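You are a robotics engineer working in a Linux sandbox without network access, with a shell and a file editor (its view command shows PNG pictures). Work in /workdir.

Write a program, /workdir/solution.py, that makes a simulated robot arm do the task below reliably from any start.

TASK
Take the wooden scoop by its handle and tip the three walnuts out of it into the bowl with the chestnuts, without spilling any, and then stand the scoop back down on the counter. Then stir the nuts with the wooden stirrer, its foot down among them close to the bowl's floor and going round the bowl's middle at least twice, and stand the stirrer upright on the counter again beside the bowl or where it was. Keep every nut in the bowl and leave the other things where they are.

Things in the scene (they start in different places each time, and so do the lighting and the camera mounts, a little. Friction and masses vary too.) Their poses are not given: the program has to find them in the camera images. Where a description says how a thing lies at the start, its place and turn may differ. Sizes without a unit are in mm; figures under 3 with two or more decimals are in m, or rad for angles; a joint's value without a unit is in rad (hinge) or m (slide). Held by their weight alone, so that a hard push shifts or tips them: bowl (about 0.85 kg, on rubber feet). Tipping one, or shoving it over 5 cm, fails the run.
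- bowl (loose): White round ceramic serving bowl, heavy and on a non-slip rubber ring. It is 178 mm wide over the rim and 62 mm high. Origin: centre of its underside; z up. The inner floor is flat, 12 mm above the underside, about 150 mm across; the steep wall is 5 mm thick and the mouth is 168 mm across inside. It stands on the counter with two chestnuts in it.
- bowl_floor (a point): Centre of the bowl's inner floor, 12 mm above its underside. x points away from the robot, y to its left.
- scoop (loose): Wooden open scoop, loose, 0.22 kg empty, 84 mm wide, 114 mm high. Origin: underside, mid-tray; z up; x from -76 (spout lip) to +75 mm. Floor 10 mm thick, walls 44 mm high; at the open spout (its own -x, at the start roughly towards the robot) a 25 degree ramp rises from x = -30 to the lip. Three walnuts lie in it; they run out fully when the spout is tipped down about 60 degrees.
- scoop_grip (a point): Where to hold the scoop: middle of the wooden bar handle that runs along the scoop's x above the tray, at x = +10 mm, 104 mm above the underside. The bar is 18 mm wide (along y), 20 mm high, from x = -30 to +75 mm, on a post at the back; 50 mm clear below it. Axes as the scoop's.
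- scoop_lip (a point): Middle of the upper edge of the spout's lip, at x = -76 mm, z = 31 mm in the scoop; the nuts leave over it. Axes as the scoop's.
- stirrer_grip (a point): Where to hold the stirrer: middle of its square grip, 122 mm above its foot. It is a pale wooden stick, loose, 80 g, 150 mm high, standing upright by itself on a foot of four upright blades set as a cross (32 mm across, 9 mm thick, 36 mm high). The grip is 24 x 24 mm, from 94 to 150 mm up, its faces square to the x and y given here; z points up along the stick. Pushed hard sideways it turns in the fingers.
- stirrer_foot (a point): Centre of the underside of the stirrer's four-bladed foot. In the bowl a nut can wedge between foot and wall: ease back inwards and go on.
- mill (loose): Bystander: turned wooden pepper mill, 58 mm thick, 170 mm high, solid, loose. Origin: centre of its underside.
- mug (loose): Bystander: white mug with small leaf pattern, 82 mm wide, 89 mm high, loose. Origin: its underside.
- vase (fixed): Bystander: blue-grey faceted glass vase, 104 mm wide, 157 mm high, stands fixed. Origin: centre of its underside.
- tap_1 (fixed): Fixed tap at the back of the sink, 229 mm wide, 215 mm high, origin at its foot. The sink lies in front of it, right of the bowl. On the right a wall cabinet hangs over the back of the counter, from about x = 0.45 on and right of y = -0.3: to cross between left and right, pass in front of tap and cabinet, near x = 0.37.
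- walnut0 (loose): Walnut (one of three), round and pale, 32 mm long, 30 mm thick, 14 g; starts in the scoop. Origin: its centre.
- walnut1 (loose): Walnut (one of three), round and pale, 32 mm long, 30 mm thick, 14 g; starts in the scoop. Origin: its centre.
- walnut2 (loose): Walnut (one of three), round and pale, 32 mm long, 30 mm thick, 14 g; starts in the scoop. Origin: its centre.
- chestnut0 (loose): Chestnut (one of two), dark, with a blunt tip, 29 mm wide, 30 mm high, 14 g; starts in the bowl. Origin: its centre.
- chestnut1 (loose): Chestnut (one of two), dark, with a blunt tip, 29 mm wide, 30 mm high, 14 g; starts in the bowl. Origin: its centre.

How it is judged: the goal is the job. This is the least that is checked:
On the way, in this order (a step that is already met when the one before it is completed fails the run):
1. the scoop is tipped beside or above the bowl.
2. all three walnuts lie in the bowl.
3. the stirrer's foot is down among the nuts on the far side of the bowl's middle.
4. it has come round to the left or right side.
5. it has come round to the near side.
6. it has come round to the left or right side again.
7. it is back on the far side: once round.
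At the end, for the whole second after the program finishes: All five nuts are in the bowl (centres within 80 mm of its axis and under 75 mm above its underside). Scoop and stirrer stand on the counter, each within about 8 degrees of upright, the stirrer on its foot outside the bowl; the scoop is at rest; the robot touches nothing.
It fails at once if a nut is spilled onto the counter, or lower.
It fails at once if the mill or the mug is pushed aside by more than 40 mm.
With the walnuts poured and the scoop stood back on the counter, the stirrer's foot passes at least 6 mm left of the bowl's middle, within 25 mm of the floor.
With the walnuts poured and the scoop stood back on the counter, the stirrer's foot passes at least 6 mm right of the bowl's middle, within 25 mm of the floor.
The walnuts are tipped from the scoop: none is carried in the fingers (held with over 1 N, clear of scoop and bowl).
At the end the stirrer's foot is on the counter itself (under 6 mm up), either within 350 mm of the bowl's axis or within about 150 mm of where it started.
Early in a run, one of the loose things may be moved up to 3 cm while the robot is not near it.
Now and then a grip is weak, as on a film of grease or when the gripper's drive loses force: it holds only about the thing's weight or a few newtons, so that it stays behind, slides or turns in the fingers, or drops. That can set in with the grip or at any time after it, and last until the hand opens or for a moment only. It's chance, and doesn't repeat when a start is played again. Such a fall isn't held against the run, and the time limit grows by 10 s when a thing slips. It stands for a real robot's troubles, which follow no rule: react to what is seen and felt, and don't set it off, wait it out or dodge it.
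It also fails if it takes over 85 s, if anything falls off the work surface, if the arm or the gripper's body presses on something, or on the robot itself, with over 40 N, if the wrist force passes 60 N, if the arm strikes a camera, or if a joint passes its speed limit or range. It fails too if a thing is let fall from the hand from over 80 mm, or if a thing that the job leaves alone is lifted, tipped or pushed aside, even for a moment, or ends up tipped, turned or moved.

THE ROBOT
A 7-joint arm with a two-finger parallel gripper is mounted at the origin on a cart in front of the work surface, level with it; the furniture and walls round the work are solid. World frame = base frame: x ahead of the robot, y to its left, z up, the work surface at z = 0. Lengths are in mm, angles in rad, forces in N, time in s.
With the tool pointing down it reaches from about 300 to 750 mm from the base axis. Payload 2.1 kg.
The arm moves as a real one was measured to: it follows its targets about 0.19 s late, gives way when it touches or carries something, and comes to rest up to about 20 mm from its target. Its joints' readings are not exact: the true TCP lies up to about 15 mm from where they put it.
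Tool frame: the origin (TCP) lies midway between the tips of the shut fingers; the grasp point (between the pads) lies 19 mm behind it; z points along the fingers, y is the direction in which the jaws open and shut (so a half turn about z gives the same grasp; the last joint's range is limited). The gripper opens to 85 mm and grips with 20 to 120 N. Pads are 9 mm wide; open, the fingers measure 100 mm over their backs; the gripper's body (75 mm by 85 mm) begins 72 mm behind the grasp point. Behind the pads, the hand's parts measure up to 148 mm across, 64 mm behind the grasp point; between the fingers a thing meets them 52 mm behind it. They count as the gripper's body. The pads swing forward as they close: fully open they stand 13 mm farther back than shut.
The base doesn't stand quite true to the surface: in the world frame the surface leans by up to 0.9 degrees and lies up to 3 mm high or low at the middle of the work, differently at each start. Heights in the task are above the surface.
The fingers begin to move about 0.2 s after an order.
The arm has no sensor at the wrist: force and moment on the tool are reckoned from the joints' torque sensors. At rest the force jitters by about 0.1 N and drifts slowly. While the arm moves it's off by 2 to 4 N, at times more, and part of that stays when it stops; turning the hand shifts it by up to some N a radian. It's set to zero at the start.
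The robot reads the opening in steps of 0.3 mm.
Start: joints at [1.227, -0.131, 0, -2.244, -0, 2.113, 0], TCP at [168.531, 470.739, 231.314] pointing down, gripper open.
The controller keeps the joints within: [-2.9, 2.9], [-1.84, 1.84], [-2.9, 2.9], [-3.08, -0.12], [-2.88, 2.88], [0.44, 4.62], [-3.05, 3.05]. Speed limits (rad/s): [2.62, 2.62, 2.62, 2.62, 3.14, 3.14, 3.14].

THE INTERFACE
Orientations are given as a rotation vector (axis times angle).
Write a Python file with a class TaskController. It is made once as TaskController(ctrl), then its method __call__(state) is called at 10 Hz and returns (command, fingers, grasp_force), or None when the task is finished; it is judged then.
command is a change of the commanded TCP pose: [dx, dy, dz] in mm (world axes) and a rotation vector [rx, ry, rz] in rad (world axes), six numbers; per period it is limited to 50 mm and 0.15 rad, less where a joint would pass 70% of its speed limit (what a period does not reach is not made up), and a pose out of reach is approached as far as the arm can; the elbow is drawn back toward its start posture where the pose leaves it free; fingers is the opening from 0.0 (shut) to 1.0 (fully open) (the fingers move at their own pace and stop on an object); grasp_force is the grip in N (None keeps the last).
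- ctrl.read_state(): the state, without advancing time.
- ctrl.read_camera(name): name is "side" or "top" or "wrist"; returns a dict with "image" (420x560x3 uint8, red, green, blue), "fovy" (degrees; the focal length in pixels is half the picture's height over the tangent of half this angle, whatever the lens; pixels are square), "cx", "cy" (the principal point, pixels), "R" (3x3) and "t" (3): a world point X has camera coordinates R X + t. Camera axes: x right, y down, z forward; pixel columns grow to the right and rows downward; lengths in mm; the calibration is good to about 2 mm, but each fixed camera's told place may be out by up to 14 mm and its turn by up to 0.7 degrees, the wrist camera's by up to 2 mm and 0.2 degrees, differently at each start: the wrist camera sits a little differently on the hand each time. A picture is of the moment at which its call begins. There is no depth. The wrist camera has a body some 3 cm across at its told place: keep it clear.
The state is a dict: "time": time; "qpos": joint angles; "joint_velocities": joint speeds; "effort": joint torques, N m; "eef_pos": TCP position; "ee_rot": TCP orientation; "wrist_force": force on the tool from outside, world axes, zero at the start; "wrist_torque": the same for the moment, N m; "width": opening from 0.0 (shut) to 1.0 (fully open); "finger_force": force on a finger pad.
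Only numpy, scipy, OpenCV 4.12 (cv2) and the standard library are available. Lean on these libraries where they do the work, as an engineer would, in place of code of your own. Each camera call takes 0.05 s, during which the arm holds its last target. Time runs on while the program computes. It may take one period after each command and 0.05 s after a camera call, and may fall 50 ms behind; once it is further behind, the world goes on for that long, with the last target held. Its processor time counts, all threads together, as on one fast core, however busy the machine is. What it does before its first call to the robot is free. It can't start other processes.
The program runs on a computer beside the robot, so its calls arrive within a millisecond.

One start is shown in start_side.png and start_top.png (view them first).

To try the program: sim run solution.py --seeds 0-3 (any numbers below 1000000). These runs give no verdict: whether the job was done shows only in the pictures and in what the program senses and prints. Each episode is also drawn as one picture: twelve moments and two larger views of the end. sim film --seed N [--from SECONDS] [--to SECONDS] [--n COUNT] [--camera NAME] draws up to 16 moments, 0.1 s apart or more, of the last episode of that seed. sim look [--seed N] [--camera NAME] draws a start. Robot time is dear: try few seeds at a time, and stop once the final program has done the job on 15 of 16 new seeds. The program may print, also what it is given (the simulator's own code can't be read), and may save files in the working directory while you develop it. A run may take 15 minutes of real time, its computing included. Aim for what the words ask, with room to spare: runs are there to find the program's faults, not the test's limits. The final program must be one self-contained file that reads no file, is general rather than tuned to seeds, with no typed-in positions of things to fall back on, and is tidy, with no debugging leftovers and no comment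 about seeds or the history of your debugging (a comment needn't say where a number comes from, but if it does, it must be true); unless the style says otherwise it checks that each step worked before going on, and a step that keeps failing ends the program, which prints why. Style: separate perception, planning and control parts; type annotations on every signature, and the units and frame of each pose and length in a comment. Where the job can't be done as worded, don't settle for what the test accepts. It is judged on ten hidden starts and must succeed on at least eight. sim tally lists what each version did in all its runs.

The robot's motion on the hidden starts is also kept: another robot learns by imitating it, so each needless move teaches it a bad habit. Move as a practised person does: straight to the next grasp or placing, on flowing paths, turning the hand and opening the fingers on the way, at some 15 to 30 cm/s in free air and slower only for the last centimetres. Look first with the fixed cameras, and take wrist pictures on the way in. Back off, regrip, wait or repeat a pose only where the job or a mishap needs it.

View /workdir/start_side.png

View /workdir/start_top.png

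```bash
cd /workdir; ls -la; sim --help; sim run --help; sim look --help; sim film --help; nproc; python3 -c "import numpy,scipy,cv2,sys;print(numpy.__version__,scipy.__version__,cv2.__version__,sys.version)"
```

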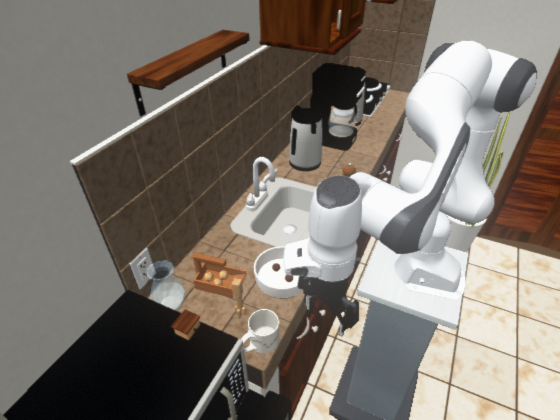

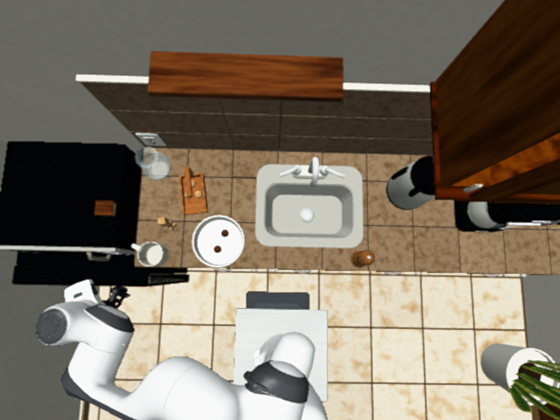

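```text
total 636
drwxr-xr-x  3 agent agent   4096 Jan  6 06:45 .
drwxr-xr-x 23 root  root    4096 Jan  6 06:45 ..
drwxr-xr-x  2 agent agent   4096 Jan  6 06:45 pics
-rw-r--r--  1 agent agent 327577 Jan  1  1970 start_side.png
-rw-r--r--  1 agent agent 307665 Jan  1  1970 start_top.png
usage: sim [-h] {run,look,film,tally} ...

positional arguments:
  {run,look,film,tally}

options:
  -h, --help            show this help message and exit
usage: sim run [-h] [--seeds SEEDS] [--film] program

positional arguments:
  program

options:
  -h, --help     show this help message and exit
  --seeds SEEDS
  --film
usage: sim look [-h] [--seed SEED] [--camera CAMERA]

options:
  -h, --help       show this help message and exit
  --seed SEED
  --camera CAMERA
usage: sim film [-h] [--seed SEED] [--from START] [--to STOP] [--n N]
                [--camera CAMERA]

options:
  -h, --help       show this help message and exit
  --seed SEED
  --from START
  --to STOP
  --n N
  --camera CAMERA
4
2.3.5 1.16.1 4.12.0 3.13.15 (main, Aug  5 2026, 12:25:43) [GCC 15.3.0]
```

```bash
cd /workdir; ls pics; for s in 0 1 2 3; do sim look --seed $s; done; sim look --seed 0 --camera wrist; ls -la pics; sim tally
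```

```text
picture: /workdir/pics/look_1.png
picture: /workdir/pics/look_2.png
picture: /workdir/pics/look_3.png
picture: /workdir/pics/look_4.png
picture: /workdir/pics/look_5.png
total 1736
drwxr-xr-x 2 agent agent   4096 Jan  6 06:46 .
drwxr-xr-x 3 agent agent   4096 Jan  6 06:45 ..
-rw-r--r-- 1 agent agent 336990 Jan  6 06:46 look_1.png
-rw-r--r-- 1 agent agent 337694 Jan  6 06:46 look_2.png
-rw-r--r-- 1 agent agent 339356 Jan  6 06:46 look_3.png
-rw-r--r-- 1 agent agent 341707 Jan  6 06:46 look_4.png
-rw-r--r-- 1 agent agent 405202 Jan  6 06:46 look_5.png
no runs yet
```

View /workdir/pics/look_1.png

View /workdir/pics/look_5.png

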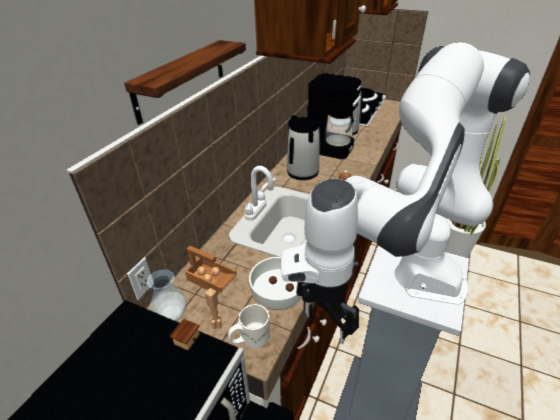

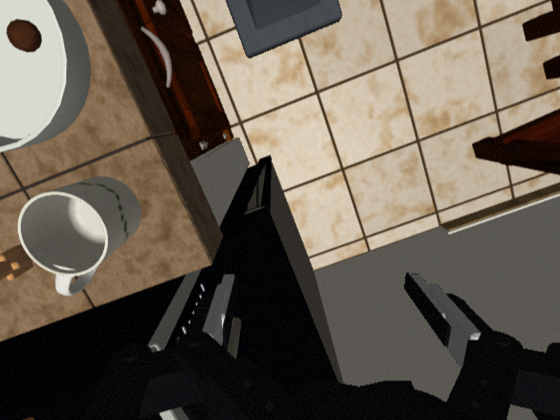

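```bash
cd /workdir; mkdir -p dev data; cat > dev/probe0.py <<'E'
import numpy as np, pickle, os, time
class TaskController:
    def __init__(s, ctrl): s.c=ctrl
    def __call__(s, st):
        d={n:s.c.read_camera(n) for n in ("top","side","wrist")}
        d["state"]=st
        fn="/workdir/data/start_%d.pkl"%time.time_ns()
        pickle.dump(d,open(fn,"wb"))
        print(fn)
        return None
E
sim run dev/probe0.py --seeds 0-11; ls data
```

```text
seed 0: ran (1.45 s)
  peaks (forces smoothed over 0.04 s; joint_speed as a share of its limit): {'wrist_N': 0.03, 'joint_speed': 0.0}
  printed:
    /workdir/data/start_1799218008839207000.pkl
seed 1: ran (1.45 s)
  peaks (forces smoothed over 0.04 s; joint_speed as a share of its limit): {'wrist_N': 0.04, 'joint_speed': 0.0}
  printed:
    /workdir/data/start_1799218009052506571.pkl
seed 2: ran (1.45 s)
  peaks (forces smoothed over 0.04 s; joint_speed as a share of its limit): {'wrist_N': 0.03, 'joint_speed': 0.0}
  printed:
    /workdir/data/start_1799218009659047459.pkl
seed 3: ran (1.45 s)
  peaks (forces smoothed over 0.04 s; joint_speed as a share of its limit): {'wrist_N': 0.04, 'joint_speed': 0.0}
  printed:
    /workdir/data/start_1799218009367320980.pkl
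seed 4: ran (1.45 s)
  peaks (forces smoothed over 0.04 s; joint_speed as a share of its limit): {'wrist_N': 0.03, 'joint_speed': 0.0}
  printed:
    /workdir/data/start_1799218017387154457.pkl
seed 5: ran (1.45 s)
  peaks (forces smoothed over 0.04 s; joint_speed as a share of its limit): {'wrist_N': 0.03, 'joint_speed': 0.0}
  printed:
    /workdir/data/start_1799218017652829449.pkl
seed 6: ran (1.45 s)
  peaks (forces smoothed over 0.04 s; joint_speed as a share of its limit): {'wrist_N': 0.03, 'joint_speed': 0.0}
  printed:
    /workdir/data/start_1799218017204679224.pkl
seed 7: ran (1.45 s)
  peaks (forces smoothed over 0.04 s; joint_speed as a share of its limit): {'wrist_N': 0.05, 'joint_speed': 0.0}
  printed:
    /workdir/data/start_1799218018121087915.pkl
seed 8: ran (1.45 s)
  peaks (forces smoothed over 0.04 s; joint_speed as a share of its limit): {'wrist_N': 0.02, 'joint_speed': 0.0}
  printed:
    /workdir/data/start_1799218026316179975.pkl
seed 9: ran (1.45 s)
  peaks (forces smoothed over 0.04 s; joint_speed as a share of its limit): {'wrist_N': 0.05, 'joint_speed': 0.0}
  printed:
    /workdir/data/start_1799218026734696369.pkl
seed 10: ran (1.45 s)
  peaks (forces smoothed over 0.04 s; joint_speed as a share of its limit): {'wrist_N': 0.04, 'joint_speed': 0.0}
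  printed:
    /workdir/data/start_1799218026664335396.pkl
seed 11: ran (1.45 s)
  peaks (forces smoothed over 0.04 s; joint_speed as a share of its limit): {'wrist_N': 0.05, 'joint_speed': 0.0}
  printed:
    /workdir/data/start_1799218026608730751.pkl
12 run
start_1799218008839207000.pkl
start_1799218009052506571.pkl
start_1799218009367320980.pkl
start_1799218009659047459.pkl
start_1799218017204679224.pkl
start_1799218017387154457.pkl
start_1799218017652829449.pkl
start_1799218018121087915.pkl
start_1799218026316179975.pkl
start_1799218026608730751.pkl
start_1799218026664335396.pkl
start_1799218026734696369.pkl
```

```bash
cd /workdir/data; i=0; for f in 8839207000 9052506571 9659047459 9367320980 17387154457 17652829449 17204679224 18121087915 26316179975 26734696369 26664335396 26608730751; do mv start_*$f.pkl s$i.pkl; i=$((i+1)); done; ls; cd ..
cat > dev/m.py <<'E'
import numpy as np,pickle,cv2
np.set_printoptions(precision=3,suppress=True,linewidth=150)
from scipy.spatial.transform import Rotation as Ro
T=[];S=[]
for i in range(12):
    d=pickle.load(open(f'data/s{i}.pkl','rb'))
    if i<2:
        print(d['state'])
        for n in ('top','side','wrist'):
            c=d[n];print(n,c['fovy'],c['cx'],c['cy'],-c['R'].T@c['t']);print(c['R'])
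        Re=Ro.from_rotvec(d['state']['ee_rot']).as_matrix();c=d['wrist']
        print(Re);print('cam in tool',Re.T@(-c['R'].T@c['t']-d['state']['eef_pos']));print(Re.T@c['R'].T)
    T.append(cv2.resize(d['top']['image'][135:285,120:270,::-1],None,fx=3,fy=3,interpolation=cv2.INTER_CUBIC))
    S.append(cv2.resize(d['side']['image'][220:370,140:320,::-1],None,fx=2.5,fy=2.5,interpolation=cv2.INTER_CUBIC))
g=lambda L:np.vstack([np.hstack(L[i:i+4]) for i in (0,4,8)])
cv2.imwrite('dev/t.png',g(T));cv2.imwrite('dev/s.png',g(S))
E
python3 dev/m.py
```

View /workdir/dev/t.png

View /workdir/dev/s.png

```text
s0.pkl
s1.pkl
s10.pkl
s11.pkl
s2.pkl
s3.pkl
s4.pkl
s5.pkl
s6.pkl
s7.pkl
s8.pkl
s9.pkl
{'time': 0.0, 'qpos': array([ 1.227, -0.124,  0.   , -2.243, -0.   ,  2.113,  0.   ]), 'joint_velocities': array([-0.002, -0.001, -0.002, -0.   ,  0.001,  0.004,  0.001]), 'effort': array([ -0.088, -27.702,  -0.214,  23.526,   0.675,   2.51 ,  -0.034]), 'eef_pos': array([168.408, 470.416, 228.274]), 'ee_rot': array([ 2.566,  1.807, -0.008]), 'wrist_force': array([0., 0., 0.]), 'wrist_torque': array([-0.002, -0.001, -0.003]), 'finger_force': 0.0, 'width': 1.001662763466042}
top 56.610514606064484 281.2885762641089 205.59944088807305 [ 286.002   37.189 1399.685]
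[[-0.003 -1.    -0.007]
 [-0.987  0.004 -0.164]
 [ 0.164  0.006 -0.986]]
side 57.756638481883854 280.70465043419733 216.57936119995253 [ 34.812 947.116 933.278]
[[-0.907 -0.421 -0.011]
 [-0.26   0.579 -0.773]
 [ 0.332 -0.698 -0.635]]
wrist 62.97029690293229 276.4696325245354 211.99230777082323 [161.472 383.752 400.493]
[[-0.942  0.336  0.001]
 [ 0.322  0.901  0.292]
 [ 0.097  0.275 -0.956]]
[[ 0.337  0.941 -0.002]
 [ 0.941 -0.337 -0.006]
 [-0.006  0.    -1.   ]]
cam in tool [ -84.951   22.684 -171.717]
[[-0.001  0.955  0.297]
 [-1.    -0.001 -0.001]
 [-0.001 -0.297  0.955]]
{'time': 0.0, 'qpos': array([ 1.227, -0.124,  0.   , -2.243,  0.   ,  2.113, -0.   ]), 'joint_velocities': array([-0.002, -0.   ,  0.003,  0.002,  0.002,  0.002,  0.001]), 'effort': array([ -0.319, -27.362,  -0.47 ,  23.639,   0.682,   2.541,  -0.034]), 'eef_pos': array([168.412, 470.42 , 228.243]), 'ee_rot': array([ 2.566,  1.807, -0.008]), 'wrist_force': array([0., 0., 0.]), 'wrist_torque': array([ 0.003, -0.006,  0.002]), 'finger_force': 0.0, 'width': 1.001662763466042}
top 56.610514606064484 281.2885762641089 205.59944088807305 [ 292.748   42.343 1388.406]
[[-0.019 -1.    -0.   ]
 [-0.992  0.019 -0.128]
 [ 0.128 -0.002 -0.992]]
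side 57.756638481883854 280.70465043419733 216.57936119995253 [ 64.172 959.815 951.395]
[[-0.916 -0.402  0.009]
 [-0.264  0.585 -0.767]
 [ 0.303 -0.705 -0.641]]
wrist 62.97029690293229 276.4696325245354 211.99230777082323 [161.473 383.756 400.479]
[[-0.942  0.336  0.001]
 [ 0.322  0.901  0.292]
 [ 0.097  0.275 -0.956]]
[[ 0.337  0.941 -0.002]
 [ 0.941 -0.337 -0.006]
 [-0.006 -0.    -1.   ]]
cam in tool [ -84.955   22.677 -171.734]
[[-0.001  0.955  0.297]
 [-1.    -0.001 -0.001]
 [-0.001 -0.297  0.955]]
```

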